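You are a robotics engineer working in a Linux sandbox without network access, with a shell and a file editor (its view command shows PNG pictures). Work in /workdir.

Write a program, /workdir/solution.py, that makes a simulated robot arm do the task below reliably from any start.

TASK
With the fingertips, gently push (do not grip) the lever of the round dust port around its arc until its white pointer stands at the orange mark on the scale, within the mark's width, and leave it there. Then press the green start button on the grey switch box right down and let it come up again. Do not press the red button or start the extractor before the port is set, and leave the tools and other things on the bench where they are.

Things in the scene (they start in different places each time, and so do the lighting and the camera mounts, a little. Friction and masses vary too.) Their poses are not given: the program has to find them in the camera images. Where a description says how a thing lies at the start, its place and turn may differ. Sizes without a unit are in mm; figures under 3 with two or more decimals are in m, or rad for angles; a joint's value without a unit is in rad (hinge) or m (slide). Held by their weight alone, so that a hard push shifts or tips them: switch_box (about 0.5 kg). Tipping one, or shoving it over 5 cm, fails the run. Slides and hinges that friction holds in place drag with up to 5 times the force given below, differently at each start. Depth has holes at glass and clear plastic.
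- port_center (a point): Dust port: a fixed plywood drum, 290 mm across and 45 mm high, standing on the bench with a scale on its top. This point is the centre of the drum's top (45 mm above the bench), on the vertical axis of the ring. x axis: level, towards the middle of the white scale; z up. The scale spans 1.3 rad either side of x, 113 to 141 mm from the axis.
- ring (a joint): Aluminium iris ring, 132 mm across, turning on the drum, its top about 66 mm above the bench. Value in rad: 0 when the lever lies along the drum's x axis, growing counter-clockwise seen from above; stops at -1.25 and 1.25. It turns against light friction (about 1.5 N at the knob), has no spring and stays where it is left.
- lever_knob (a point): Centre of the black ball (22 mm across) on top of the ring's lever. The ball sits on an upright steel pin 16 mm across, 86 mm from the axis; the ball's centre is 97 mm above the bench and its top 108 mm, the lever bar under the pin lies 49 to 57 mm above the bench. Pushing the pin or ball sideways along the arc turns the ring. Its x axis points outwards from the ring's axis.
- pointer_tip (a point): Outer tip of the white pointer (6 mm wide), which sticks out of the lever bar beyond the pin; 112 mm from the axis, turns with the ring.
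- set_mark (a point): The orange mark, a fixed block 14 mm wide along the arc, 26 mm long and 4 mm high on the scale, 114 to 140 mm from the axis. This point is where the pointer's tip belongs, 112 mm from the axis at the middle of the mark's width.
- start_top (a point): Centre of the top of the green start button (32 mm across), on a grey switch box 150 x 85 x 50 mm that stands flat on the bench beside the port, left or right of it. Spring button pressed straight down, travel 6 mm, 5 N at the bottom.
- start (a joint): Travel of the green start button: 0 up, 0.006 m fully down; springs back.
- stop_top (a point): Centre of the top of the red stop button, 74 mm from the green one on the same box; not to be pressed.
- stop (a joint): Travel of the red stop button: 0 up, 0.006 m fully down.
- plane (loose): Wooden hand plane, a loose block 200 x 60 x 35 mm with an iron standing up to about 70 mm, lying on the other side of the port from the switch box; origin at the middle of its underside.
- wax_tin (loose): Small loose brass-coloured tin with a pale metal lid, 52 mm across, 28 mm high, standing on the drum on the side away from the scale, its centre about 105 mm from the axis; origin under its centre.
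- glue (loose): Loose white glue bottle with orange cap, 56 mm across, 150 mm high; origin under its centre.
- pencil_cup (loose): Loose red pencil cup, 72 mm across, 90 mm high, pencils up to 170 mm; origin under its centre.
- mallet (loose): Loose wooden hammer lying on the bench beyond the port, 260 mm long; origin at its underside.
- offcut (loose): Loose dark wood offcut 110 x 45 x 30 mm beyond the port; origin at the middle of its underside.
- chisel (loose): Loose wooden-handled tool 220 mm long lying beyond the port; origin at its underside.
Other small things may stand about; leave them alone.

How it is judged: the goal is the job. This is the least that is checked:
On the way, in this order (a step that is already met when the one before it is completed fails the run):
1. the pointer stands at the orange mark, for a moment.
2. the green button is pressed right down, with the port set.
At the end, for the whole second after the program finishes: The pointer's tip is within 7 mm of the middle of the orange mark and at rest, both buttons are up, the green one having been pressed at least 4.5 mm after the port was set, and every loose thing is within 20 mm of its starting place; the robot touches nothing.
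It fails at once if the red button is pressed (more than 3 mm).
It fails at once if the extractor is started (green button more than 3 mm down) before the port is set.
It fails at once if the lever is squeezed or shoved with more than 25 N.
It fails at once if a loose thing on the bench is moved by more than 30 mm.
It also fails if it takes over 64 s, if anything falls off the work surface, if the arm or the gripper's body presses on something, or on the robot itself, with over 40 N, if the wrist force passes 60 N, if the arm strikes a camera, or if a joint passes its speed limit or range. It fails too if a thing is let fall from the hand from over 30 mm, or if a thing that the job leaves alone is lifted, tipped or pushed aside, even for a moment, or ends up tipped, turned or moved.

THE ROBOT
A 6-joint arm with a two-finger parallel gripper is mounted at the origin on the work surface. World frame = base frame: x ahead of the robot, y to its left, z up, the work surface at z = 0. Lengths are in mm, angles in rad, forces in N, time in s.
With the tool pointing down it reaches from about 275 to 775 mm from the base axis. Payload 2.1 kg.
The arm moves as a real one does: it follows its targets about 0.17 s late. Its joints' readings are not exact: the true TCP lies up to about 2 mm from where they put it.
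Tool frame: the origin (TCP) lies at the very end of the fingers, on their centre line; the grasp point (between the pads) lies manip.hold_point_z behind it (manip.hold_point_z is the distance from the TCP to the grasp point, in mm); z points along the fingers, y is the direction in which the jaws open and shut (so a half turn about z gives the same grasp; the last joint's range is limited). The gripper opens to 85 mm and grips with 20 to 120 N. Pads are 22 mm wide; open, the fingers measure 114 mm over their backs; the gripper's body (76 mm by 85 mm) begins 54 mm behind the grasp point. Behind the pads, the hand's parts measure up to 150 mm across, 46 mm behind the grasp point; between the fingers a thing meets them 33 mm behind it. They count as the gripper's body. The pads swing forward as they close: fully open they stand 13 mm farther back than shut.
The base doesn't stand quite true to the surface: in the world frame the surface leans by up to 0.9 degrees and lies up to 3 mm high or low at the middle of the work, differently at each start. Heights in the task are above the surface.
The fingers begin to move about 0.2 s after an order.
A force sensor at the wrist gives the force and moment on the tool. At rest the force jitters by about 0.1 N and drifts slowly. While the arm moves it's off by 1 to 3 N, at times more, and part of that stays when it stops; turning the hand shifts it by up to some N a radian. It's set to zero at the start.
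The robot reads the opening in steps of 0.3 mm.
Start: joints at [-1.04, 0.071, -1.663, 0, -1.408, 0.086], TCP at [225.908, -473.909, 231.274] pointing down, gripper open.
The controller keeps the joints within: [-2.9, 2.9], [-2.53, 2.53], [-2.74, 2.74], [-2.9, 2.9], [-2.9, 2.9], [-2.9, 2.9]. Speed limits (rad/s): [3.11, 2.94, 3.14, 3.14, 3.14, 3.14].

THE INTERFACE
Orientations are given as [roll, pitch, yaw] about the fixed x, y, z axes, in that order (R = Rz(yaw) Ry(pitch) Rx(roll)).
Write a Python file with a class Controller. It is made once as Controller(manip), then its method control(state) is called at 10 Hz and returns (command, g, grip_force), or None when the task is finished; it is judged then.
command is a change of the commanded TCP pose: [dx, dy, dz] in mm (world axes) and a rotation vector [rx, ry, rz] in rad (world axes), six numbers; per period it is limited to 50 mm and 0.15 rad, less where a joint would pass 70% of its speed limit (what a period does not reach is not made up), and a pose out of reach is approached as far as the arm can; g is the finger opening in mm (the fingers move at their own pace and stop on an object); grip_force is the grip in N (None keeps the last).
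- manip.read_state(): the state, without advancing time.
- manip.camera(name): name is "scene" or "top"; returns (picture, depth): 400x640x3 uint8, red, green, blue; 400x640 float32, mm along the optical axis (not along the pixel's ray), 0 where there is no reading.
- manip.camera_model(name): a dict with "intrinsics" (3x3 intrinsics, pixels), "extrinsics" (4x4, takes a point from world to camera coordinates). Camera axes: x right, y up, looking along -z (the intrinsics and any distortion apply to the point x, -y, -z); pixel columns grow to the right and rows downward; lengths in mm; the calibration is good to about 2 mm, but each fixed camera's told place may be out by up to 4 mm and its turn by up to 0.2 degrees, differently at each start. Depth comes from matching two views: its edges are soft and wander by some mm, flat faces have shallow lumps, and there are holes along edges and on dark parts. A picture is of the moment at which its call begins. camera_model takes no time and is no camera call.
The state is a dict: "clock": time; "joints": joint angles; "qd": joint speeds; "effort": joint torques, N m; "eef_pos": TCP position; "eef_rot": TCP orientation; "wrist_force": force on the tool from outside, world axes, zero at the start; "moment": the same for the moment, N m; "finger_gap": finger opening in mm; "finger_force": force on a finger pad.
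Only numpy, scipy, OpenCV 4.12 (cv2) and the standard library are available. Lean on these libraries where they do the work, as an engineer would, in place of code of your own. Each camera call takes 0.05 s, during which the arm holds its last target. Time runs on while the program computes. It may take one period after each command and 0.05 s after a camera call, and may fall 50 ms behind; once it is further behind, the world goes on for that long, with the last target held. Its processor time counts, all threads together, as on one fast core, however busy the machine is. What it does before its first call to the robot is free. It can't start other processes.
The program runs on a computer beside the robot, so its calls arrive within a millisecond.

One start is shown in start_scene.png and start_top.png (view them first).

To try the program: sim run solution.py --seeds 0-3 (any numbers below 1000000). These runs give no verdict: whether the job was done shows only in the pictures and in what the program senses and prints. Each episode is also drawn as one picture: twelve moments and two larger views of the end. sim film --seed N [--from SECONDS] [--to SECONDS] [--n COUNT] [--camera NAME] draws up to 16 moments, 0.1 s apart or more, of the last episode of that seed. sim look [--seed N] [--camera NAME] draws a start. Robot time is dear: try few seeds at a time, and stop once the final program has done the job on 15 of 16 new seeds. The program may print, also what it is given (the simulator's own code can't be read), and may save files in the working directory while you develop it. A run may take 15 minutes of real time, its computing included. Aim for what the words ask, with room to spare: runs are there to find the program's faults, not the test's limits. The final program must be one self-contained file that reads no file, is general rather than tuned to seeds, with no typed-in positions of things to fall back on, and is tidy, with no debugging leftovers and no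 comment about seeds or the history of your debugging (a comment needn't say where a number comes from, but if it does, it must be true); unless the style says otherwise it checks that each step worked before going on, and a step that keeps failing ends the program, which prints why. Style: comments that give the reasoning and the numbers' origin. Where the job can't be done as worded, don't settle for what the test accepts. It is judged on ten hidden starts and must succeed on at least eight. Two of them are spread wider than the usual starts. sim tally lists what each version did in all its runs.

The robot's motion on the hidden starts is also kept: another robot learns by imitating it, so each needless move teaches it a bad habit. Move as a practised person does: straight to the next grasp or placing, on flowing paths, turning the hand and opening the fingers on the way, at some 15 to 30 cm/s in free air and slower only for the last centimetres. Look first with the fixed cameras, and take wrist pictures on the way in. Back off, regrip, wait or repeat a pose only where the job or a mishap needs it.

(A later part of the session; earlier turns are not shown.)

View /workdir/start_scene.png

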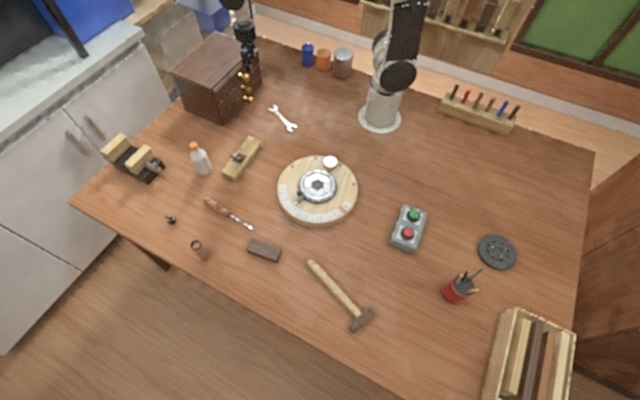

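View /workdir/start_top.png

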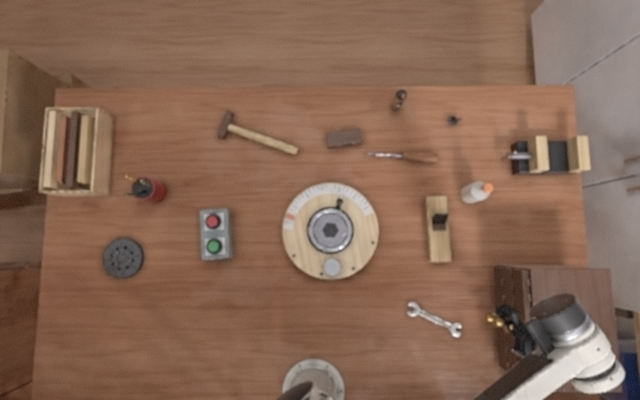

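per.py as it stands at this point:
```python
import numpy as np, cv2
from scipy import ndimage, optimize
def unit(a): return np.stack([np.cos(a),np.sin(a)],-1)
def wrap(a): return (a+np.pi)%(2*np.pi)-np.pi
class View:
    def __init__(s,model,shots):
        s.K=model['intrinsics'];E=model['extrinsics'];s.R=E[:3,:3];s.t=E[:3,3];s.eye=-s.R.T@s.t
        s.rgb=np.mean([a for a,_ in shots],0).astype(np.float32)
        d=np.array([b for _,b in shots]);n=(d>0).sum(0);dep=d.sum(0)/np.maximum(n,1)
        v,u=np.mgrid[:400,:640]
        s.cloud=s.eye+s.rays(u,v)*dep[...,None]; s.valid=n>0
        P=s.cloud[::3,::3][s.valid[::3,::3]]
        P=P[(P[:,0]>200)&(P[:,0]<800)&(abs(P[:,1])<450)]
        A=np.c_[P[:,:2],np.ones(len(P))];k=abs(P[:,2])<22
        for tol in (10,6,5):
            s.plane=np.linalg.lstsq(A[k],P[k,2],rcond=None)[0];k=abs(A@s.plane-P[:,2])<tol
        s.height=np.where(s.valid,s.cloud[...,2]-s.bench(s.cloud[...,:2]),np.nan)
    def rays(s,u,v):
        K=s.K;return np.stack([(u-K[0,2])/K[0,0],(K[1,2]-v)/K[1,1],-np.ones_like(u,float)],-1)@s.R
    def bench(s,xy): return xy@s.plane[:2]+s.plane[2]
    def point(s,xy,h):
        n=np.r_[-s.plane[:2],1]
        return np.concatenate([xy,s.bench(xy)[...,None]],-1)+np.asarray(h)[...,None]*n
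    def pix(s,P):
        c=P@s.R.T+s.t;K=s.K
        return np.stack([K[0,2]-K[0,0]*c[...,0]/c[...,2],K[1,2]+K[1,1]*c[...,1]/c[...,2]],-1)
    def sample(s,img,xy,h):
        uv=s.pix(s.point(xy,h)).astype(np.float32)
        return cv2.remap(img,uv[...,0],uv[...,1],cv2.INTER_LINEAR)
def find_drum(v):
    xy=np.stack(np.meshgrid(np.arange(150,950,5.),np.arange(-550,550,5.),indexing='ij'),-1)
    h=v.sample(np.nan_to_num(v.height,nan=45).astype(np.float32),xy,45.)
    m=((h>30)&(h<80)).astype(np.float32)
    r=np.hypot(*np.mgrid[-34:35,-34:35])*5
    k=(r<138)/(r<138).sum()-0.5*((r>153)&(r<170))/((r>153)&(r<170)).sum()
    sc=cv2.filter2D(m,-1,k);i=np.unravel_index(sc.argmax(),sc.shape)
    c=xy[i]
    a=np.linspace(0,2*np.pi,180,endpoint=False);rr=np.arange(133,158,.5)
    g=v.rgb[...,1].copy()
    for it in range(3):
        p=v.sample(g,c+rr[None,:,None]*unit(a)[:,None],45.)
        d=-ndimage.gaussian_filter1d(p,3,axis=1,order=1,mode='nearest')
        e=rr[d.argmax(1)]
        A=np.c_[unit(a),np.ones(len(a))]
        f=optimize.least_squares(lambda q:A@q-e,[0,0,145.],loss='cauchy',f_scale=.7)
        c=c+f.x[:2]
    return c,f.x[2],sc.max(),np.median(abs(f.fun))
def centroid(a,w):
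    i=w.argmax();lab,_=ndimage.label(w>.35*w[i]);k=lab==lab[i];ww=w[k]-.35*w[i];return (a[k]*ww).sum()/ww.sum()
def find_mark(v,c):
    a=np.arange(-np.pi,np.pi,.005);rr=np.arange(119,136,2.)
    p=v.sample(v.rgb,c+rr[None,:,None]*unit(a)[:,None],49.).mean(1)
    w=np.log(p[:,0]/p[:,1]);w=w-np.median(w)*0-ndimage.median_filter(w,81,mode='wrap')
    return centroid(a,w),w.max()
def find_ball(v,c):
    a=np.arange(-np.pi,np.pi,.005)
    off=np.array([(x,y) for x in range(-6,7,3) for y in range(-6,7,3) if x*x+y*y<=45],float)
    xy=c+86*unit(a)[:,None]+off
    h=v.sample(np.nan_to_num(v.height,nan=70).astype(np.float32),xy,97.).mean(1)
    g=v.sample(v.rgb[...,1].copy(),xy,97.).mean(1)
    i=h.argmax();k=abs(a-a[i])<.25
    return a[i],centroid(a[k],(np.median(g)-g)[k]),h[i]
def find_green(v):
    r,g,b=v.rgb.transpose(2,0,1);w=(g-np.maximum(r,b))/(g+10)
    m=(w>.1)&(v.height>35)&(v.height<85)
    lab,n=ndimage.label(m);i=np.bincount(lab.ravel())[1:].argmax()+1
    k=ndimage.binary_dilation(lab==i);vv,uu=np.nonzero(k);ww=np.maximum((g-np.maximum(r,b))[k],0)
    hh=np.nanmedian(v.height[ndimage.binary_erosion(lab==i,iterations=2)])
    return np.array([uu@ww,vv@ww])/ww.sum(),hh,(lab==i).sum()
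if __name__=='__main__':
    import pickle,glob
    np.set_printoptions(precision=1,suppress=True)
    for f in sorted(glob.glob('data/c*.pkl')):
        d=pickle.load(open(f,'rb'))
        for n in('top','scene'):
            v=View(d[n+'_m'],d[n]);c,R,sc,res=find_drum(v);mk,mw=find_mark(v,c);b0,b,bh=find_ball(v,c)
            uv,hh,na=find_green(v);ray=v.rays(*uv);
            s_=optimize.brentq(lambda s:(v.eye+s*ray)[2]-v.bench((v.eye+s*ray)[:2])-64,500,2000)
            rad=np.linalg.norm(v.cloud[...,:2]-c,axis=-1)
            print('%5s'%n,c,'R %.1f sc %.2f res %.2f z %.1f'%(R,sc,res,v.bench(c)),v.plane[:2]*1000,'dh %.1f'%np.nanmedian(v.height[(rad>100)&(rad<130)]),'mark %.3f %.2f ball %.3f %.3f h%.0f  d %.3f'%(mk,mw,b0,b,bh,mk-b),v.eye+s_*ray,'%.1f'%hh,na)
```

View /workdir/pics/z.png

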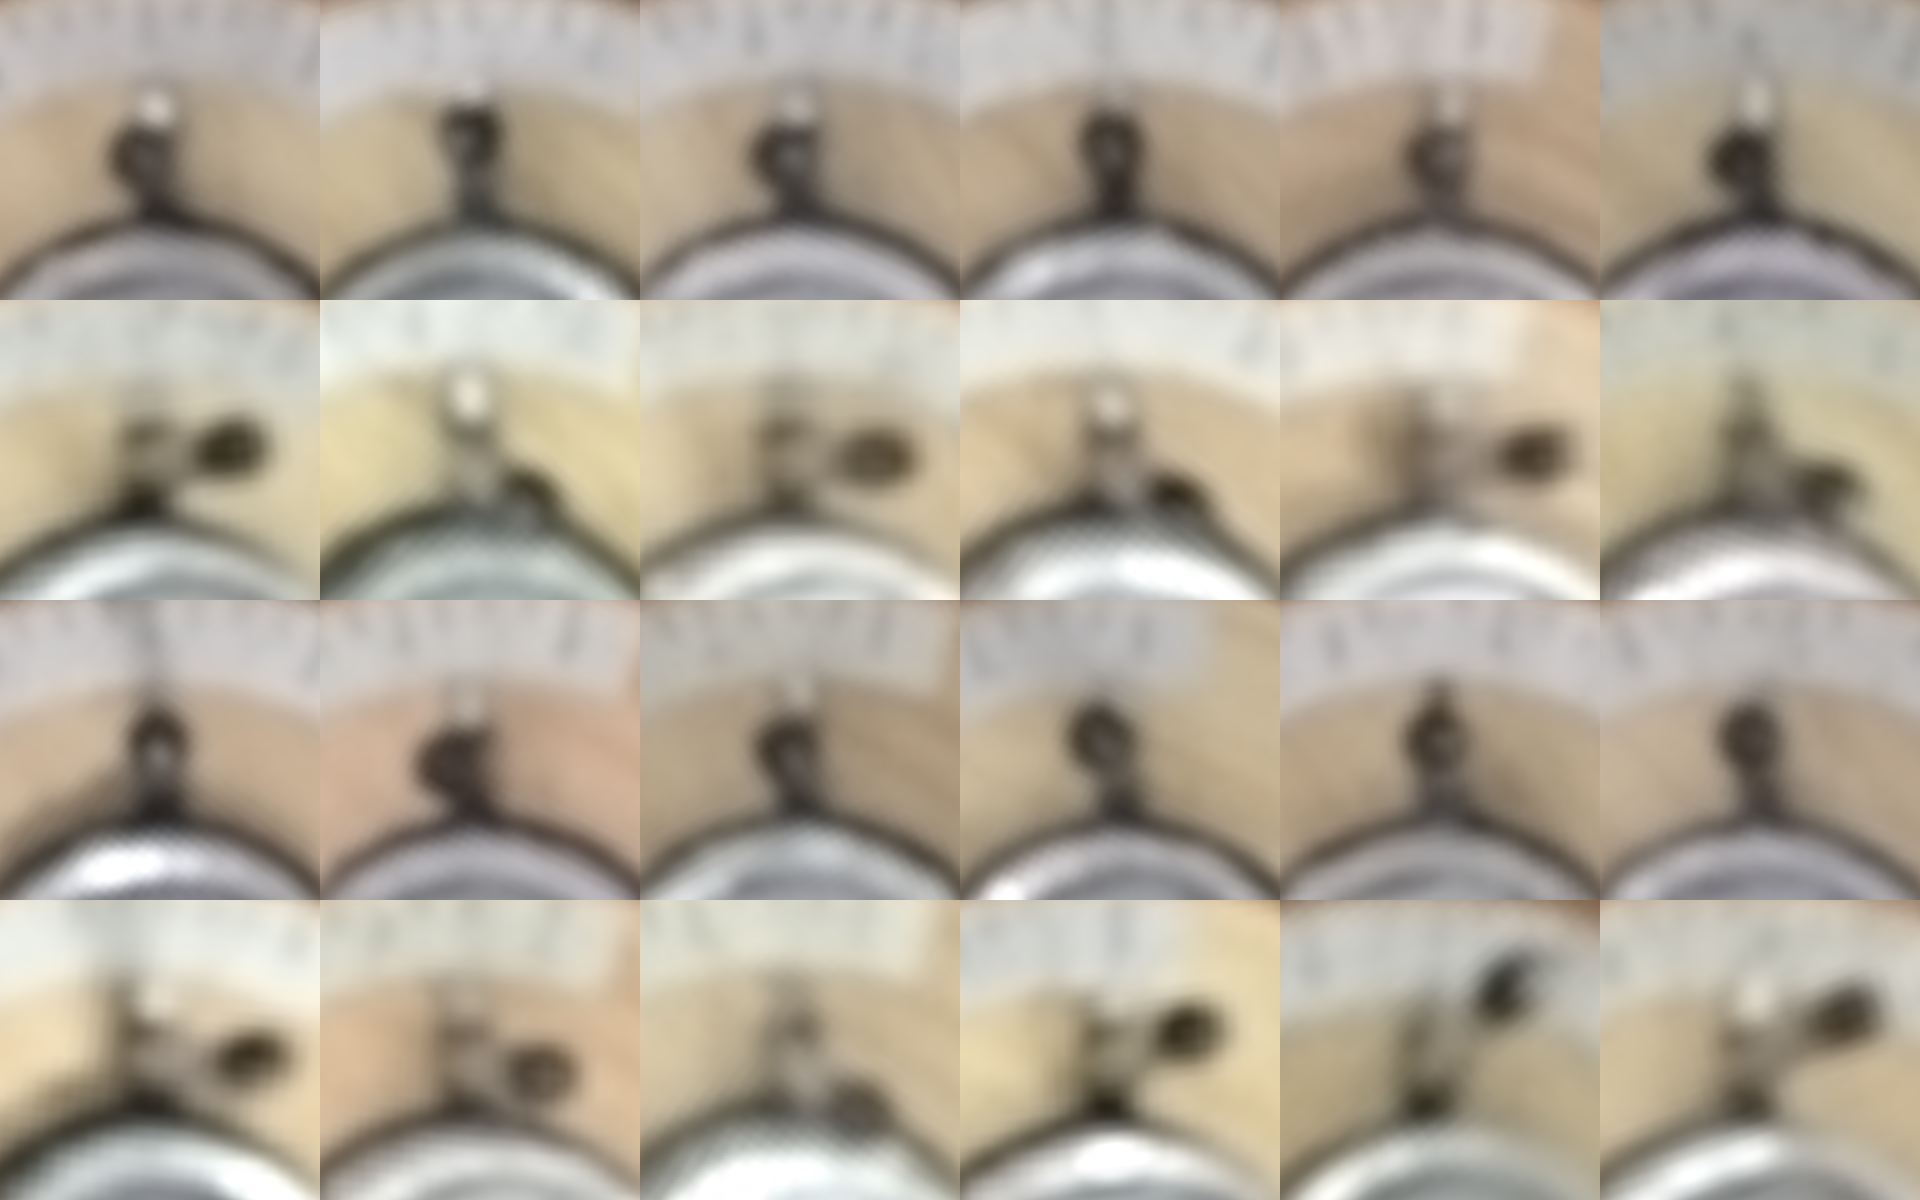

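```bash
cd /workdir; cat >> per.py <<'E'
E
python3 - <<'E'
s=open('per.py').read()
s=s.replace("if __name__=='__main__':",'''def silhouette(v,c,a,uu,vv,W=7.,L=99.):
    e,t=unit(a),unit(a+np.pi/2)
    mm=np.linalg.norm(v.eye-v.point(c,80.))/v.K[0,0]
    q=np.stack([uu,vv],-1)
    p=v.pix(v.point(c+86*e,97.));r=np.linalg.norm(v.pix(v.point(c+86*e+11*t,97.))-p)
    d=np.linalg.norm(q-p,axis=-1)-r
    p0=v.pix(v.point(c+60*e,55.));p1=v.pix(v.point(c+L*e,55.));ax=(p1-p0);ln=np.linalg.norm(ax);ax/=ln
    al=(q-p0)@ax;ac=abs((q-p0)@[-ax[1],ax[0]])
    d2=np.maximum(ac-W/mm,al-ln)
    return np.minimum(d,d2)
def fit_lever(v,c,a0,W=7.,L=99.):
    from scipy.special import ndtr
    p=v.pix(v.point(c+88*unit(a0),75.)).round().astype(int)
    vv,uu=np.mgrid[p[1]-12:p[1]+13,p[0]-12:p[0]+13]
    ray=v.rays(uu,vv);xy=(v.eye+ray*((v.bench(c)+50-v.eye[2])/ray[...,2])[...,None])[...,:2]-c
    r=np.linalg.norm(xy,axis=-1);k=(r>78)&(r<108)&(abs(wrap(np.arctan2(xy[...,1],xy[...,0])-a0))<.33)
    g=v.rgb[vv,uu,0][k];As=a0+np.arange(-.15,.15,.003);out=[]
    for a in As:
        s=ndtr(-silhouette(v,c,a,uu[k],vv[k],W,L)/.9)
        A=np.c_[s,np.ones_like(s),xy[k]];x,res,*_=np.linalg.lstsq(A,g,rcond=None);out.append(res[0]/g.var()/len(g))
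    i=np.argmin(out);return As[i],1-out[i]
if __name__=='__main__':''')
open('per.py','w').write(s)
E
cat > t.py <<'E'
from per import *
import pickle,glob
V=[]
for f in sorted(glob.glob('data/c*.pkl')):
    d=pickle.load(open(f,'rb'));v=View(d['top_m'],d['top']);c,*_=find_drum(v);V.append((v,c,find_ball(v,c)[0]))
np.set_printoptions(precision=3,suppress=True,linewidth=200)
for W in (5,6,7,8,9):
  for L in (94,98,102):
    o=np.array([fit_lever(v,c,a,W,L) for v,c,a in V]);print(W,L,o[:,1].mean().round(3),o[:,1].min().round(3),o[:,0])
E
python3 t.py
cat > exp.py <<'E'
import numpy as np,pickle,time
from scipy.spatial.transform import Rotation as Rot
exec(open('per.py').read().split("if __name__")[0])
class Controller:
    def __init__(s,m): s.m=m;s.g=s.run();s.log=[];s.pics=[]
    def control(s,st):
        s.st=st;s.log.append((st,getattr(s,'p',None)))
        return next(s.g,None)
    def go(s,p,yaw):
        c=np.r_[p-s.p,0,0,yaw-s.yaw];s.p=np.array(p);s.yaw=yaw;return c,0,40
    def line(s,p,yaw,v):
        p0,y0=s.p,s.yaw;n=int(max(np.linalg.norm(p-p0)/v*15,abs(yaw-y0)/.08,2))
        for i in range(1,n+1):
            u=i/n;u=u*u*(3-2*u);yield s.go(p0+(p-p0)*u,y0+(yaw-y0)*u)
    def snap(s,tag,n=1):
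        s.pics.append((tag,s.m.read_state(),{k:[s.m.camera(k) for _ in range(n)] for k in('scene','top')}))
    def hold(s,n):
        for _ in range(n): yield s.go(s.p,s.yaw)
    def run(s):
        m=s.m;s.snap('start',2);M={k:m.camera_model(k) for k in('top','scene')}
        T=View(M['top'],s.pics[0][2]['top']);S=View(M['scene'],s.pics[0][2]['scene'])
        ct=find_drum(T)[0];cs=find_drum(S)[0];c=(ct+cs)/2;z=(T.bench(ct)+S.bench(cs))/2
        mk=find_mark(T,ct)[0];a=fit_lever(T,ct,find_ball(T,ct)[0])[0]
        uv=find_green(T)[0];ray=T.rays(*uv);k=optimize.brentq(lambda k:(T.eye+k*ray)[2]-T.bench((T.eye+k*ray)[:2])-70,500,2000)
        G=T.eye+k*ray+np.r_[c-ct,z-T.bench(ct)]
        s.p=s.st['eef_pos'].copy();s.yaw=s.st['eef_rot'][2]
        P=lambda a:np.r_[c+86*unit(a)-18.5*unit(a+np.pi/2),z+85]
        a0=a-.2
        yield from s.line(P(a0)+[0,0,90],a0,300)
        yield from s.line(P(a0),a0,150)
        yield from s.hold(3);s.snap('down')
        n=int((mk-a0)*86/5)
        for i in range(1,n+1):
            u=i/n;u=np.sin(u*np.pi/2)*.5+.5*u;b=a0+(mk-a0)*u;yield s.go(P(b),b)
        yield from s.hold(5);s.snap('end',2)
        yield from s.line(P(mk-.1)+[0,0,5],mk,60)
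        yield from s.line(P(mk-.1)+[0,0,60],mk,150)
        yield from s.line(G+[0,0,70],mk,300)
        yield from s.line(G+[0,0,10],mk,150)
        s.snap('check',2);yield from s.hold(2)
        f0=s.st['wrist_force'][2]
        for i in range(30):
            yield s.go(s.p-[0,0,1.],s.yaw)
            print('%.1f %.1f %.1f'%(s.p[2]-G[2],s.st['eef_pos'][2]-G[2],s.st['wrist_force'][2]-f0),end=' | ')
            if s.st['wrist_force'][2]-f0>9:break
        for i in range(3):
            yield s.go(s.p,s.yaw);print('%.1f %.1f %.1f'%(s.p[2]-G[2],s.st['eef_pos'][2]-G[2],s.st['wrist_force'][2]-f0),end=' | ')
        yield from s.line(G+[0,0,50],mk,150)
        T2=View(M['top'],s.pics[-1][2]['top']);b=fit_lever(T2,ct,mk)
        print('\nerr mm at ball',(b[0]-mk)*86,b[1],'cams',ct-cs,'mk',mk)
        pickle.dump(dict(M=M,pics=s.pics,log=s.log,c=c,mk=mk,a=a,z=z),open('data/e%d.pkl'%time.time_ns(),'wb'))
E
sim run exp.py --seeds 0-2
```

```text
5 94 0.915 0.804 [-1.179 -0.273 -1.142 -0.389 -1.19  -0.824 -0.95  -1.056 -0.462 -1.132 -1.733 -1.326]
5 98 0.917 0.804 [-1.179 -0.273 -1.142 -0.389 -1.19  -0.824 -0.95  -1.053 -0.462 -1.132 -1.733 -1.326]
5 102 0.904 0.805 [-1.179 -0.273 -1.145 -0.389 -1.187 -0.824 -0.95  -1.053 -0.462 -1.132 -1.733 -1.326]
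6 94 0.922 0.819 [-1.176 -0.273 -1.142 -0.386 -1.19  -0.821 -0.95  -1.05  -0.462 -1.132 -1.733 -1.326]
6 98 0.925 0.819 [-1.176 -0.273 -1.142 -0.386 -1.19  -0.818 -0.95  -1.047 -0.462 -1.132 -1.733 -1.326]
6 102 0.91 0.82 [-1.176 -0.273 -1.142 -0.386 -1.19  -0.818 -0.95  -1.047 -0.459 -1.129 -1.733 -1.326]
7 94 0.926 0.833 [-1.173 -0.273 -1.139 -0.386 -1.19  -0.815 -0.95  -1.044 -0.459 -1.129 -1.733 -1.326]
7 98 0.93 0.833 [-1.17  -0.273 -1.139 -0.386 -1.187 -0.815 -0.95  -1.041 -0.459 -1.126 -1.733 -1.326]
7 102 0.914 0.835 [-1.173 -0.273 -1.139 -0.383 -1.19  -0.812 -0.947 -1.041 -0.456 -1.123 -1.733 -1.323]
8 94 0.927 0.845 [-1.167 -0.273 -1.136 -0.386 -1.187 -0.812 -0.947 -1.041 -0.459 -1.126 -1.736 -1.323]
8 98 0.93 0.845 [-1.167 -0.273 -1.133 -0.386 -1.187 -0.809 -0.947 -1.035 -0.456 -1.123 -1.736 -1.323]
8 102 0.914 0.847 [-1.167 -0.273 -1.133 -0.383 -1.187 -0.809 -0.947 -1.038 -0.453 -1.12  -1.736 -1.323]
9 94 0.922 0.854 [-1.164 -0.273 -1.133 -0.383 -1.184 -0.806 -0.947 -1.035 -0.456 -1.126 -1.736 -1.323]
9 98 0.925 0.854 [-1.161 -0.273 -1.127 -0.383 -1.184 -0.803 -0.947 -1.029 -0.453 -1.123 -1.736 -1.323]
9 102 0.908 0.855 [-1.164 -0.273 -1.13  -0.38  -1.184 -0.8   -0.947 -1.032 -0.45  -1.117 -1.736 -1.32 ]
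seed 0: ran (15.11 s, 0.11 s of it while the program computed)
  peaks (forces smoothed over 0.04 s; joint_speed as a share of its limit): {'wrist_N': 23.88, 'joint_speed': 0.25}
  printed:
    9.0 10.6 0.1 | 8.0 10.0 -0.0 | 7.0 9.0 -0.3 | 6.0 7.8 0.4 | 5.0 6.8 0.8 | 4.0 5.8 0.6 | 3.0 4.8 0.8 | 2.0 3.8 -0.1 | 1.0 2.8 0.5 | 0.0 1.8 0.7 | -1.0 0.8 0.6 | -2.0 -0.2 2.0 | -3.0 -1.1 2.5 | -4.0 -2.1 3.4 | -5.0 -3.1 4.0 | -6.0 -4.1 4.5 | -7.0 -5.1 4.9 | -8.0 -6.0 15.1 | -8.0 -6.1 21.5 | -8.0 -6.1 23.4 | -8.0 -6.1 23.6 | 
    err mm at ball 4.902000000000016 0.9138515625191457 cams [0.69205964 0.53991509] mk 0.17492561414648594
seed 1: ran (15.08 s, 0.08 s of it while the program computed)
  peaks (forces smoothed over 0.04 s; joint_speed as a share of its limit): {'wrist_N': 18.42, 'joint_speed': 0.21}
  printed:
    9.0 10.6 -0.0 | 8.0 10.1 0.1 | 7.0 9.0 -0.4 | 6.0 7.9 -0.6 | 5.0 6.8 0.0 | 4.0 5.8 -0.2 | 3.0 4.8 -0.5 | 2.0 3.8 0.1 | 1.0 2.8 -0.0 | 0.0 1.9 1.6 | -1.0 1.0 2.8 | -2.0 -0.0 3.1 | -3.0 -1.0 4.2 | -4.0 -2.0 4.5 | -5.0 -3.0 4.9 | -6.0 -3.6 14.6 | -6.0 -3.7 16.7 | -6.0 -3.7 18.2 | -6.0 -3.7 18.2 | 
    err mm at ball 8.514000000000017 0.925302590529172 cams [-3.58986583  4.74213811] mk 1.0881350599024633
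seed 2: ran (13.98 s, 0.08 s of it while the program computed)
  peaks (forces smoothed over 0.04 s; joint_speed as a share of its limit): {'wrist_N': 22.18, 'joint_speed': 0.25}
  printed:
    9.0 10.6 0.0 | 8.0 10.1 0.3 | 7.0 9.0 -0.2 | 6.0 7.8 -0.1 | 5.0 6.7 -0.2 | 4.0 5.7 0.2 | 3.0 4.8 0.2 | 2.0 3.8 0.1 | 1.0 2.8 0.5 | 0.0 1.8 1.7 | -1.0 0.9 2.7 | -2.0 -0.1 2.6 | -3.0 -1.1 3.4 | -4.0 -2.1 3.2 | -5.0 -3.1 4.1 | -6.0 -4.1 5.5 | -7.0 -4.4 16.0 | -7.0 -4.5 21.2 | -7.0 -4.5 22.0 | -7.0 -4.5 21.6 | 
    err mm at ball 7.482000000000019 0.9197708861933226 cams [ 6.41039196 -1.21666096] mk -0.28554209226472216
seed 0 drawn, picture: /workdir/pics/film_15_0.png
seed 1 drawn, picture: /workdir/pics/film_15_1.png
seed 2 drawn, picture: /workdir/pics/film_15_2.png
3 run
```

View /workdir/pics/film_15_1.png

```bash
cd /workdir; cat > v4.py <<'E'
from per import *
import pickle,glob
rows=[]
for f in sorted(glob.glob('data/e*.pkl')):
    d=pickle.load(open(f,'rb'));row=[]
    for tag,n in(('down','scene'),('end','scene'),('end','top'),('check','top')):
        p=[x for x in d['pics'] if x[0]==tag][0]
        v=View(d['M'][n],p[2][n]);u,w=v.pix(np.r_[d['c']+[40,0],90]).astype(int)
        row.append(cv2.resize(v.rgb[w-60:w+50,u-55:u+55].astype(np.uint8)[...,::-1],(480,480),interpolation=cv2.INTER_CUBIC))
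    rows.append(np.hstack(row))
    print('---',d['a'],d['mk'])
    for st,p in d['log'][30:100]:
        r=st['eef_pos'][:2]-d['c'];a=st['eef_rot'][2]
        if st['eef_pos'][2]<100 and np.linalg.norm(r)<120: print('%.1f'%st['clock'],'ang %.3f'%(np.arctan2(r[1],r[0])),'r %.1f z %.1f'%(np.linalg.norm(r),st['eef_pos'][2]-d['z']),'Ft %.1f Fr %.1f Fz %.1f'%(st['wrist_force'][:2]@unit(a+np.pi/2),st['wrist_force'][:2]@unit(a),st['wrist_force'][2]),'Mz %.3f'%st['moment'][2],'gap',st['finger_gap'], 'lag',(p-st['eef_pos']).round(1))
cv2.imwrite('pics/z.png',np.vstack(rows))
E
python3 v4.py
```

View /workdir/pics/z.png

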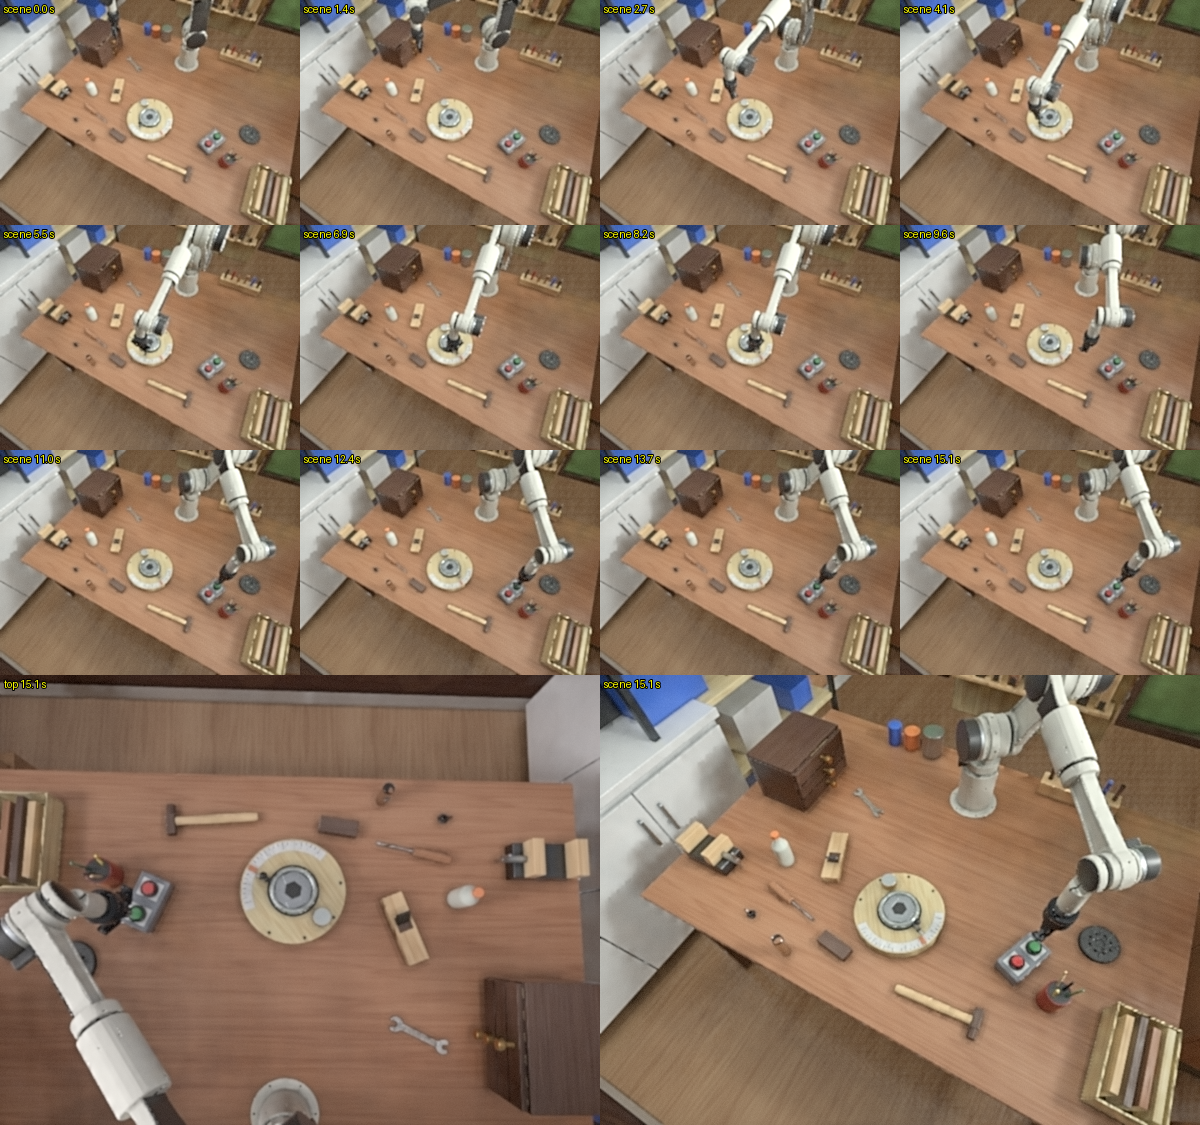

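```text
--- -1.1385926535898352 0.17492561414648594
3.8 ang -1.554 r 88.2 z 93.4 Ft 0.3 Fr 0.5 Fz -1.0 Mz -0.004 gap 0.0 lag [ 0.3  0.2 -8.4]
3.9 ang -1.554 r 88.1 z 87.8 Ft 0.6 Fr -0.1 Fz -0.9 Mz 0.003 gap 0.0 lag [ 0.3  0.2 -2.8]
4.0 ang -1.551 r 88.1 z 86.1 Ft 0.1 Fr -0.6 Fz -0.2 Mz -0.004 gap 0.0 lag [-0.   0.2 -1.1]
4.1 ang -1.547 r 88.1 z 85.9 Ft 0.1 Fr -0.4 Fz 0.1 Mz 0.012 gap 0.0 lag [-0.3  0.1 -0.9]
4.3 ang -1.547 r 88.1 z 85.4 Ft -0.3 Fr -0.3 Fz -0.7 Mz 0.003 gap 0.0 lag [ 6.2  0.5 -0.4]
4.4 ang -1.506 r 88.0 z 85.4 Ft -0.8 Fr -1.4 Fz 0.1 Mz -0.003 gap 0.0 lag [ 9.1  1.1 -0.4]
4.5 ang -1.440 r 88.0 z 85.2 Ft 0.2 Fr 0.1 Fz -0.6 Mz -0.008 gap 0.0 lag [ 9.7  1.9 -0.2]
4.6 ang -1.382 r 88.1 z 84.8 Ft -7.2 Fr -0.2 Fz 5.1 Mz -0.022 gap -0.0 lag [11.   3.   0.2]
4.7 ang -1.310 r 88.2 z 84.8 Ft -7.9 Fr -0.4 Fz 5.4 Mz 0.002 gap -0.0 lag [10.8  3.9  0.2]
4.8 ang -1.236 r 88.2 z 84.9 Ft -8.1 Fr 0.1 Fz 4.5 Mz -0.001 gap -0.0 lag [10.4  4.6  0.1]
4.9 ang -1.164 r 88.2 z 84.9 Ft -6.6 Fr 0.1 Fz 5.1 Mz -0.004 gap -0.0 lag [9.9 5.3 0.1]
5.0 ang -1.092 r 88.2 z 84.9 Ft -7.0 Fr 0.2 Fz 5.0 Mz -0.008 gap -0.0 lag [9.4 6.  0.1]
5.1 ang -1.022 r 88.2 z 84.9 Ft -8.4 Fr -2.0 Fz 4.0 Mz -0.004 gap -0.0 lag [8.8 6.5 0.1]
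5.2 ang -0.952 r 88.2 z 84.9 Ft -8.1 Fr -0.4 Fz 4.4 Mz 0.002 gap -0.0 lag [8.2 7.  0.1]
5.3 ang -0.884 r 88.2 z 85.0 Ft -7.7 Fr -0.5 Fz 3.9 Mz 0.007 gap -0.0 lag [7.6 7.4 0. ]
5.4 ang -0.818 r 88.2 z 85.0 Ft -6.9 Fr -3.1 Fz 4.1 Mz 0.012 gap -0.0 lag [ 7.   7.7 -0. ]
5.5 ang -0.753 r 88.2 z 85.0 Ft -8.4 Fr -2.2 Fz 5.9 Mz 0.011 gap -0.0 lag [ 6.4  8.  -0. ]
5.6 ang -0.690 r 88.2 z 85.1 Ft -6.7 Fr -2.9 Fz 6.0 Mz 0.021 gap -0.0 lag [ 5.7  8.1 -0.1]
5.7 ang -0.628 r 88.1 z 85.1 Ft -8.3 Fr -1.7 Fz 6.5 Mz 0.019 gap -0.0 lag [ 5.1  8.2 -0.1]
5.8 ang -0.569 r 88.1 z 85.1 Ft -7.0 Fr -2.8 Fz 6.2 Mz 0.034 gap -0.0 lag [ 4.5  8.3 -0.1]
5.9 ang -0.512 r 88.1 z 85.2 Ft -7.7 Fr -3.0 Fz 6.4 Mz 0.034 gap -0.0 lag [ 4.   8.2 -0.2]
6.0 ang -0.457 r 88.0 z 85.2 Ft -6.2 Fr -4.0 Fz 6.8 Mz 0.041 gap -0.0 lag [ 3.5  8.1 -0.2]
6.1 ang -0.404 r 88.0 z 85.2 Ft -6.7 Fr -4.3 Fz 6.5 Mz 0.036 gap -0.0 lag [ 3.   8.  -0.2]
6.2 ang -0.354 r 87.9 z 85.2 Ft -7.8 Fr -5.3 Fz 6.8 Mz 0.041 gap -0.0 lag [ 2.5  7.8 -0.2]
6.3 ang -0.306 r 87.9 z 85.3 Ft -7.8 Fr -6.1 Fz 6.4 Mz 0.059 gap -0.0 lag [ 2.1  7.6 -0.3]
6.4 ang -0.261 r 87.8 z 85.3 Ft -7.1 Fr -5.6 Fz 6.6 Mz 0.052 gap -0.0 lag [ 1.8  7.3 -0.3]
6.5 ang -0.219 r 87.8 z 85.3 Ft -7.5 Fr -7.5 Fz 6.5 Mz 0.061 gap -0.0 lag [ 1.4  7.1 -0.3]
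6.6 ang -0.179 r 87.8 z 85.3 Ft -7.0 Fr -6.4 Fz 6.8 Mz 0.069 gap -0.0 lag [ 1.2  6.8 -0.3]
6.7 ang -0.142 r 87.7 z 85.3 Ft -6.7 Fr -5.3 Fz 7.6 Mz 0.073 gap -0.0 lag [ 0.9  6.5 -0.3]
6.8 ang -0.107 r 87.7 z 85.4 Ft -7.5 Fr -6.6 Fz 6.9 Mz 0.071 gap -0.0 lag [ 0.7  6.1 -0.4]
6.9 ang -0.076 r 87.7 z 85.4 Ft -6.0 Fr -7.1 Fz 7.6 Mz 0.075 gap -0.0 lag [ 0.5  3.4 -0.4]
7.0 ang -0.061 r 87.7 z 85.3 Ft -6.8 Fr -6.7 Fz 6.9 Mz 0.063 gap -0.0 lag [ 0.4  2.1 -0.3]
7.1 ang -0.057 r 87.7 z 85.3 Ft -6.2 Fr -6.7 Fz 6.5 Mz 0.066 gap -0.0 lag [ 0.4  1.8 -0.3]
7.2 ang -0.057 r 87.7 z 85.3 Ft -6.5 Fr -6.7 Fz 6.5 Mz 0.064 gap -0.0 lag [ 0.3  1.7 -0.3]
7.3 ang -0.057 r 87.7 z 85.4 Ft -6.5 Fr -6.3 Fz 6.3 Mz 0.063 gap -0.0 lag [ 0.3  1.7 -0.4]
7.6 ang -0.057 r 87.7 z 85.4 Ft -6.1 Fr -5.5 Fz 6.1 Mz 0.062 gap -0.0 lag [-0.  -2.6  2.1]
7.7 ang -0.068 r 87.8 z 85.8 Ft 0.6 Fr -1.3 Fz -0.5 Mz 0.009 gap -0.0 lag [-0.5 -6.1  4.2]
7.8 ang -0.105 r 87.7 z 88.1 Ft 0.1 Fr -0.6 Fz -0.8 Mz 0.009 gap 0.0 lag [-0.1 -2.8  7.6]
7.9 ang -0.133 r 87.3 z 92.7 Ft 0.9 Fr -1.3 Fz -0.0 Mz 0.011 gap 0.0 lag [ 0.7 -0.4 16.6]
--- -1.1695926535898347 -0.28554209226472216
3.7 ang -1.587 r 88.2 z 95.2 Ft -0.8 Fr 1.7 Fz 0.4 Mz 0.003 gap 0.0 lag [  0.5   0.2 -10.2]
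3.8 ang -1.587 r 88.1 z 88.3 Ft -0.8 Fr -0.6 Fz 0.2 Mz 0.003 gap 0.0 lag [ 0.5  0.1 -3.3]
3.9 ang -1.583 r 88.0 z 86.1 Ft -0.3 Fr -0.2 Fz 0.5 Mz -0.003 gap 0.0 lag [ 0.2  0.1 -1.1]
4.0 ang -1.579 r 88.0 z 85.9 Ft 0.1 Fr -0.0 Fz 0.5 Mz 0.005 gap 0.0 lag [-0.2  0.  -0.9]
4.2 ang -1.578 r 88.0 z 85.5 Ft -1.6 Fr -0.4 Fz 0.7 Mz 0.004 gap 0.0 lag [ 6.5  0.2 -0.5]
4.3 ang -1.536 r 87.9 z 85.4 Ft 0.9 Fr -0.3 Fz 0.4 Mz 0.002 gap 0.0 lag [ 9.5  0.8 -0.4]
4.4 ang -1.467 r 87.9 z 85.3 Ft -1.2 Fr -0.0 Fz -0.2 Mz 0.007 gap 0.0 lag [10.1  1.5 -0.3]
4.5 ang -1.401 r 87.9 z 84.9 Ft -4.3 Fr -0.6 Fz 4.2 Mz -0.013 gap -0.0 lag [10.7  2.5  0.1]
4.6 ang -1.325 r 88.0 z 85.0 Ft -3.5 Fr 0.0 Fz 3.2 Mz -0.014 gap -0.0 lag [10.3  3.3  0. ]
4.7 ang -1.251 r 88.0 z 85.0 Ft -4.0 Fr 0.8 Fz 4.8 Mz -0.003 gap -0.0 lag [9.9 4.  0. ]
4.8 ang -1.178 r 88.1 z 85.0 Ft -2.8 Fr 0.4 Fz 3.4 Mz -0.017 gap -0.0 lag [ 9.3  4.6 -0. ]
4.9 ang -1.106 r 88.1 z 85.1 Ft -2.9 Fr 1.6 Fz 4.6 Mz -0.006 gap -0.0 lag [ 8.7  5.1 -0.1]
5.0 ang -1.037 r 88.1 z 85.1 Ft -3.9 Fr 0.3 Fz 1.7 Mz -0.009 gap -0.0 lag [ 8.   5.5 -0.1]
5.1 ang -0.971 r 88.1 z 85.1 Ft -3.0 Fr 0.2 Fz 2.7 Mz -0.007 gap -0.0 lag [ 7.3  5.7 -0.1]
5.2 ang -0.908 r 88.0 z 85.1 Ft -3.7 Fr 0.2 Fz 3.1 Mz 0.000 gap -0.0 lag [ 6.7  5.9 -0.1]
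5.3 ang -0.847 r 88.0 z 85.1 Ft -3.0 Fr -0.4 Fz 4.1 Mz -0.012 gap -0.0 lag [ 6.   5.9 -0.1]
5.4 ang -0.790 r 88.0 z 85.1 Ft -2.6 Fr -1.3 Fz 2.6 Mz 0.004 gap -0.0 lag [ 5.4  5.9 -0.1]
5.5 ang -0.736 r 88.0 z 85.0 Ft -2.8 Fr -1.7 Fz 3.2 Mz 0.002 gap -0.0 lag [ 4.8  5.8 -0. ]
5.6 ang -0.686 r 87.9 z 85.0 Ft -2.5 Fr -2.9 Fz 4.2 Mz -0.007 gap -0.0 lag [ 4.2  5.6 -0. ]
5.7 ang -0.640 r 87.9 z 85.0 Ft -3.0 Fr -0.2 Fz 3.1 Mz -0.000 gap -0.0 lag [ 3.7  5.3 -0. ]
5.8 ang -0.597 r 87.9 z 85.0 Ft -2.9 Fr -1.3 Fz 3.8 Mz 0.002 gap -0.0 lag [3.3 5.  0. ]
5.9 ang -0.559 r 87.8 z 85.0 Ft -4.0 Fr -0.4 Fz 3.0 Mz 0.016 gap -0.0 lag [2.8 4.6 0. ]
6.0 ang -0.525 r 87.8 z 84.9 Ft -2.5 Fr -1.5 Fz 2.8 Mz 0.012 gap -0.0 lag [1.3 2.1 0.1]
6.1 ang -0.508 r 87.8 z 84.9 Ft -2.9 Fr -2.2 Fz 2.5 Mz 0.009 gap -0.0 lag [0.6 0.8 0.1]
6.2 ang -0.504 r 87.8 z 85.0 Ft -2.3 Fr -2.2 Fz 1.7 Mz 0.015 gap -0.0 lag [0.4 0.5 0. ]
6.3 ang -0.503 r 87.9 z 85.0 Ft -2.6 Fr -2.2 Fz 1.1 Mz 0.026 gap -0.0 lag [ 0.3  0.4 -0. ]
6.4 ang -0.502 r 87.9 z 85.0 Ft -2.6 Fr -2.4 Fz 0.9 Mz 0.037 gap -0.0 lag [ 0.3  0.3 -0. ]
6.7 ang -0.500 r 87.9 z 85.1 Ft -2.4 Fr -2.5 Fz -0.1 Mz 0.020 gap -0.0 lag [-2.1 -3.6  2.4]
6.8 ang -0.514 r 88.0 z 86.2 Ft 0.5 Fr 0.9 Fz -0.7 Mz 0.009 gap -0.0 lag [-3.9 -6.2  3.8]
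6.9 ang -0.559 r 87.8 z 88.9 Ft -0.0 Fr 0.7 Fz 0.6 Mz 0.004 gap 0.0 lag [-1.7 -2.9  6.9]
7.0 ang -0.589 r 87.7 z 93.7 Ft -0.4 Fr 0.6 Fz -0.1 Mz -0.002 gap 0.0 lag [-0.2 -0.7 15.7]
--- -0.27259265358985396 1.0881350599024633
4.2 ang -0.688 r 87.9 z 93.4 Ft 0.3 Fr -0.0 Fz -0.2 Mz 0.022 gap 0.0 lag [ 0.2  0.2 -8.4]
4.3 ang -0.688 r 87.9 z 87.8 Ft 0.9 Fr -0.0 Fz -0.6 Mz 0.012 gap 0.0 lag [ 0.2  0.2 -2.8]
4.4 ang -0.686 r 88.1 z 86.1 Ft 0.9 Fr -0.3 Fz 0.0 Mz 0.013 gap 0.0 lag [-0.   0.2 -1.1]
4.5 ang -0.684 r 88.3 z 85.9 Ft 0.6 Fr -0.3 Fz 0.0 Mz 0.012 gap 0.0 lag [-0.3  0.2 -0.9]
4.7 ang -0.681 r 88.1 z 85.5 Ft 0.1 Fr 0.2 Fz -0.4 Mz 0.003 gap 0.0 lag [ 3.8  5.3 -0.5]
4.8 ang -0.642 r 88.1 z 85.2 Ft -0.1 Fr 0.4 Fz -0.2 Mz 0.010 gap 0.0 lag [ 5.4  8.3 -0.2]
4.9 ang -0.574 r 88.0 z 85.0 Ft 0.1 Fr 0.5 Fz 0.2 Mz 0.008 gap 0.0 lag [ 5.2  9.2 -0. ]
5.0 ang -0.507 r 88.0 z 84.9 Ft -4.5 Fr -1.2 Fz 3.2 Mz 0.009 gap -0.0 lag [ 4.9 10.3  0.1]
5.1 ang -0.433 r 87.8 z 84.9 Ft -2.2 Fr -2.4 Fz 2.0 Mz 0.028 gap -0.0 lag [ 4.2 10.7  0.1]
5.2 ang -0.358 r 87.7 z 84.8 Ft -2.8 Fr -1.8 Fz 3.2 Mz 0.034 gap -0.0 lag [ 3.6 10.8  0.2]
5.3 ang -0.283 r 87.5 z 84.8 Ft -3.5 Fr -3.0 Fz 1.3 Mz 0.040 gap -0.0 lag [ 2.9 10.9  0.2]
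5.4 ang -0.209 r 87.4 z 84.8 Ft -3.5 Fr -3.3 Fz 0.6 Mz 0.045 gap -0.0 lag [ 2.1 10.9  0.2]
5.5 ang -0.136 r 87.4 z 84.7 Ft -2.3 Fr -2.8 Fz 1.6 Mz 0.048 gap -0.0 lag [ 1.4 10.9  0.3]
5.6 ang -0.064 r 87.3 z 84.7 Ft -2.4 Fr -1.7 Fz 0.9 Mz 0.043 gap -0.0 lag [ 0.7 10.8  0.3]
5.7 ang 0.006 r 87.3 z 84.7 Ft -2.3 Fr -2.7 Fz -0.1 Mz 0.053 gap -0.0 lag [-0.  10.6  0.3]
5.8 ang 0.075 r 87.5 z 84.6 Ft -2.4 Fr -1.6 Fz 0.5 Mz 0.039 gap -0.0 lag [-0.9 10.3  0.4]
5.9 ang 0.142 r 87.4 z 84.5 Ft -2.3 Fr -2.4 Fz 1.4 Mz 0.053 gap -0.0 lag [-1.5 10.   0.5]
6.0 ang 0.208 r 87.3 z 84.4 Ft -2.8 Fr -4.6 Fz 1.1 Mz 0.054 gap -0.0 lag [-1.9  9.6  0.6]
6.1 ang 0.271 r 87.3 z 84.4 Ft -3.7 Fr -1.4 Fz 1.7 Mz 0.060 gap -0.0 lag [-2.4  9.2  0.6]
6.2 ang 0.333 r 87.2 z 84.4 Ft -2.4 Fr -2.3 Fz 1.3 Mz 0.057 gap -0.0 lag [-2.8  8.8  0.6]
6.3 ang 0.392 r 87.2 z 84.4 Ft -2.6 Fr -2.0 Fz 0.4 Mz 0.061 gap -0.0 lag [-3.1  8.3  0.6]
6.4 ang 0.449 r 87.2 z 84.4 Ft -1.9 Fr -2.5 Fz 0.2 Mz 0.063 gap -0.0 lag [-3.4  7.9  0.6]
6.5 ang 0.504 r 87.2 z 84.4 Ft -3.0 Fr -2.2 Fz -0.4 Mz 0.055 gap -0.0 lag [-3.6  7.4  0.6]
6.6 ang 0.556 r 87.2 z 84.5 Ft -2.1 Fr -2.5 Fz 1.0 Mz 0.067 gap -0.0 lag [-3.8  6.9  0.5]
6.7 ang 0.606 r 87.2 z 84.5 Ft -2.4 Fr -3.6 Fz 0.3 Mz 0.057 gap -0.0 lag [-3.9  6.4  0.5]
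6.8 ang 0.653 r 87.2 z 84.5 Ft -1.4 Fr -2.4 Fz -0.2 Mz 0.059 gap -0.0 lag [-3.9  5.9  0.5]
6.9 ang 0.697 r 87.2 z 84.5 Ft -2.8 Fr -1.5 Fz -0.1 Mz 0.059 gap -0.0 lag [-3.9  5.4  0.5]
7.0 ang 0.739 r 87.2 z 84.6 Ft -2.6 Fr -2.2 Fz 0.2 Mz 0.065 gap -0.0 lag [-3.9  5.   0.4]
7.1 ang 0.778 r 87.3 z 84.6 Ft -2.3 Fr -1.7 Fz 0.7 Mz 0.054 gap -0.0 lag [-3.8  4.5  0.4]
7.2 ang 0.814 r 87.3 z 84.6 Ft -1.6 Fr -2.2 Fz -0.6 Mz 0.057 gap -0.0 lag [-3.6  4.2  0.4]
7.3 ang 0.846 r 87.3 z 84.7 Ft -2.9 Fr -2.5 Fz -0.8 Mz 0.064 gap -0.0 lag [-1.6  2.3  0.3]
7.4 ang 0.863 r 87.5 z 84.9 Ft -2.2 Fr -1.6 Fz -1.2 Mz 0.046 gap -0.0 lag [-0.6  1.1  0.1]
7.5 ang 0.868 r 87.6 z 85.0 Ft -2.1 Fr -1.4 Fz -1.2 Mz 0.053 gap -0.0 lag [-0.3  0.7  0. ]
7.6 ang 0.870 r 87.6 z 85.0 Ft -2.2 Fr -1.7 Fz -1.0 Mz 0.062 gap -0.0 lag [-0.2  0.6  0. ]
7.7 ang 0.872 r 87.7 z 85.0 Ft -2.4 Fr -1.7 Fz -1.2 Mz 0.066 gap -0.0 lag [-0.1  0.5 -0. ]
8.0 ang 0.874 r 87.9 z 85.2 Ft -1.8 Fr -1.1 Fz -1.4 Mz 0.050 gap -0.0 lag [ 3.1 -2.8  2.3]
8.1 ang 0.859 r 88.6 z 87.2 Ft 1.5 Fr 1.3 Fz 0.5 Mz 0.020 gap 0.0 lag [ 4.9 -5.4  2.8]
8.2 ang 0.813 r 88.8 z 89.8 Ft 0.3 Fr 1.5 Fz -0.3 Mz 0.019 gap 0.0 lag [ 1.7 -2.9  5.9]
8.3 ang 0.790 r 88.0 z 93.2 Ft 1.6 Fr 1.1 Fz -0.3 Mz 0.015 gap 0.0 lag [ 0.9 -0.9 16.2]
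8.4 ang 0.786 r 87.4 z 101.9 Ft 1.1 Fr 0.8 Fz 0.4 Mz 0.022 gap 0.0 lag [ 1.  -0.3 23.7]
```

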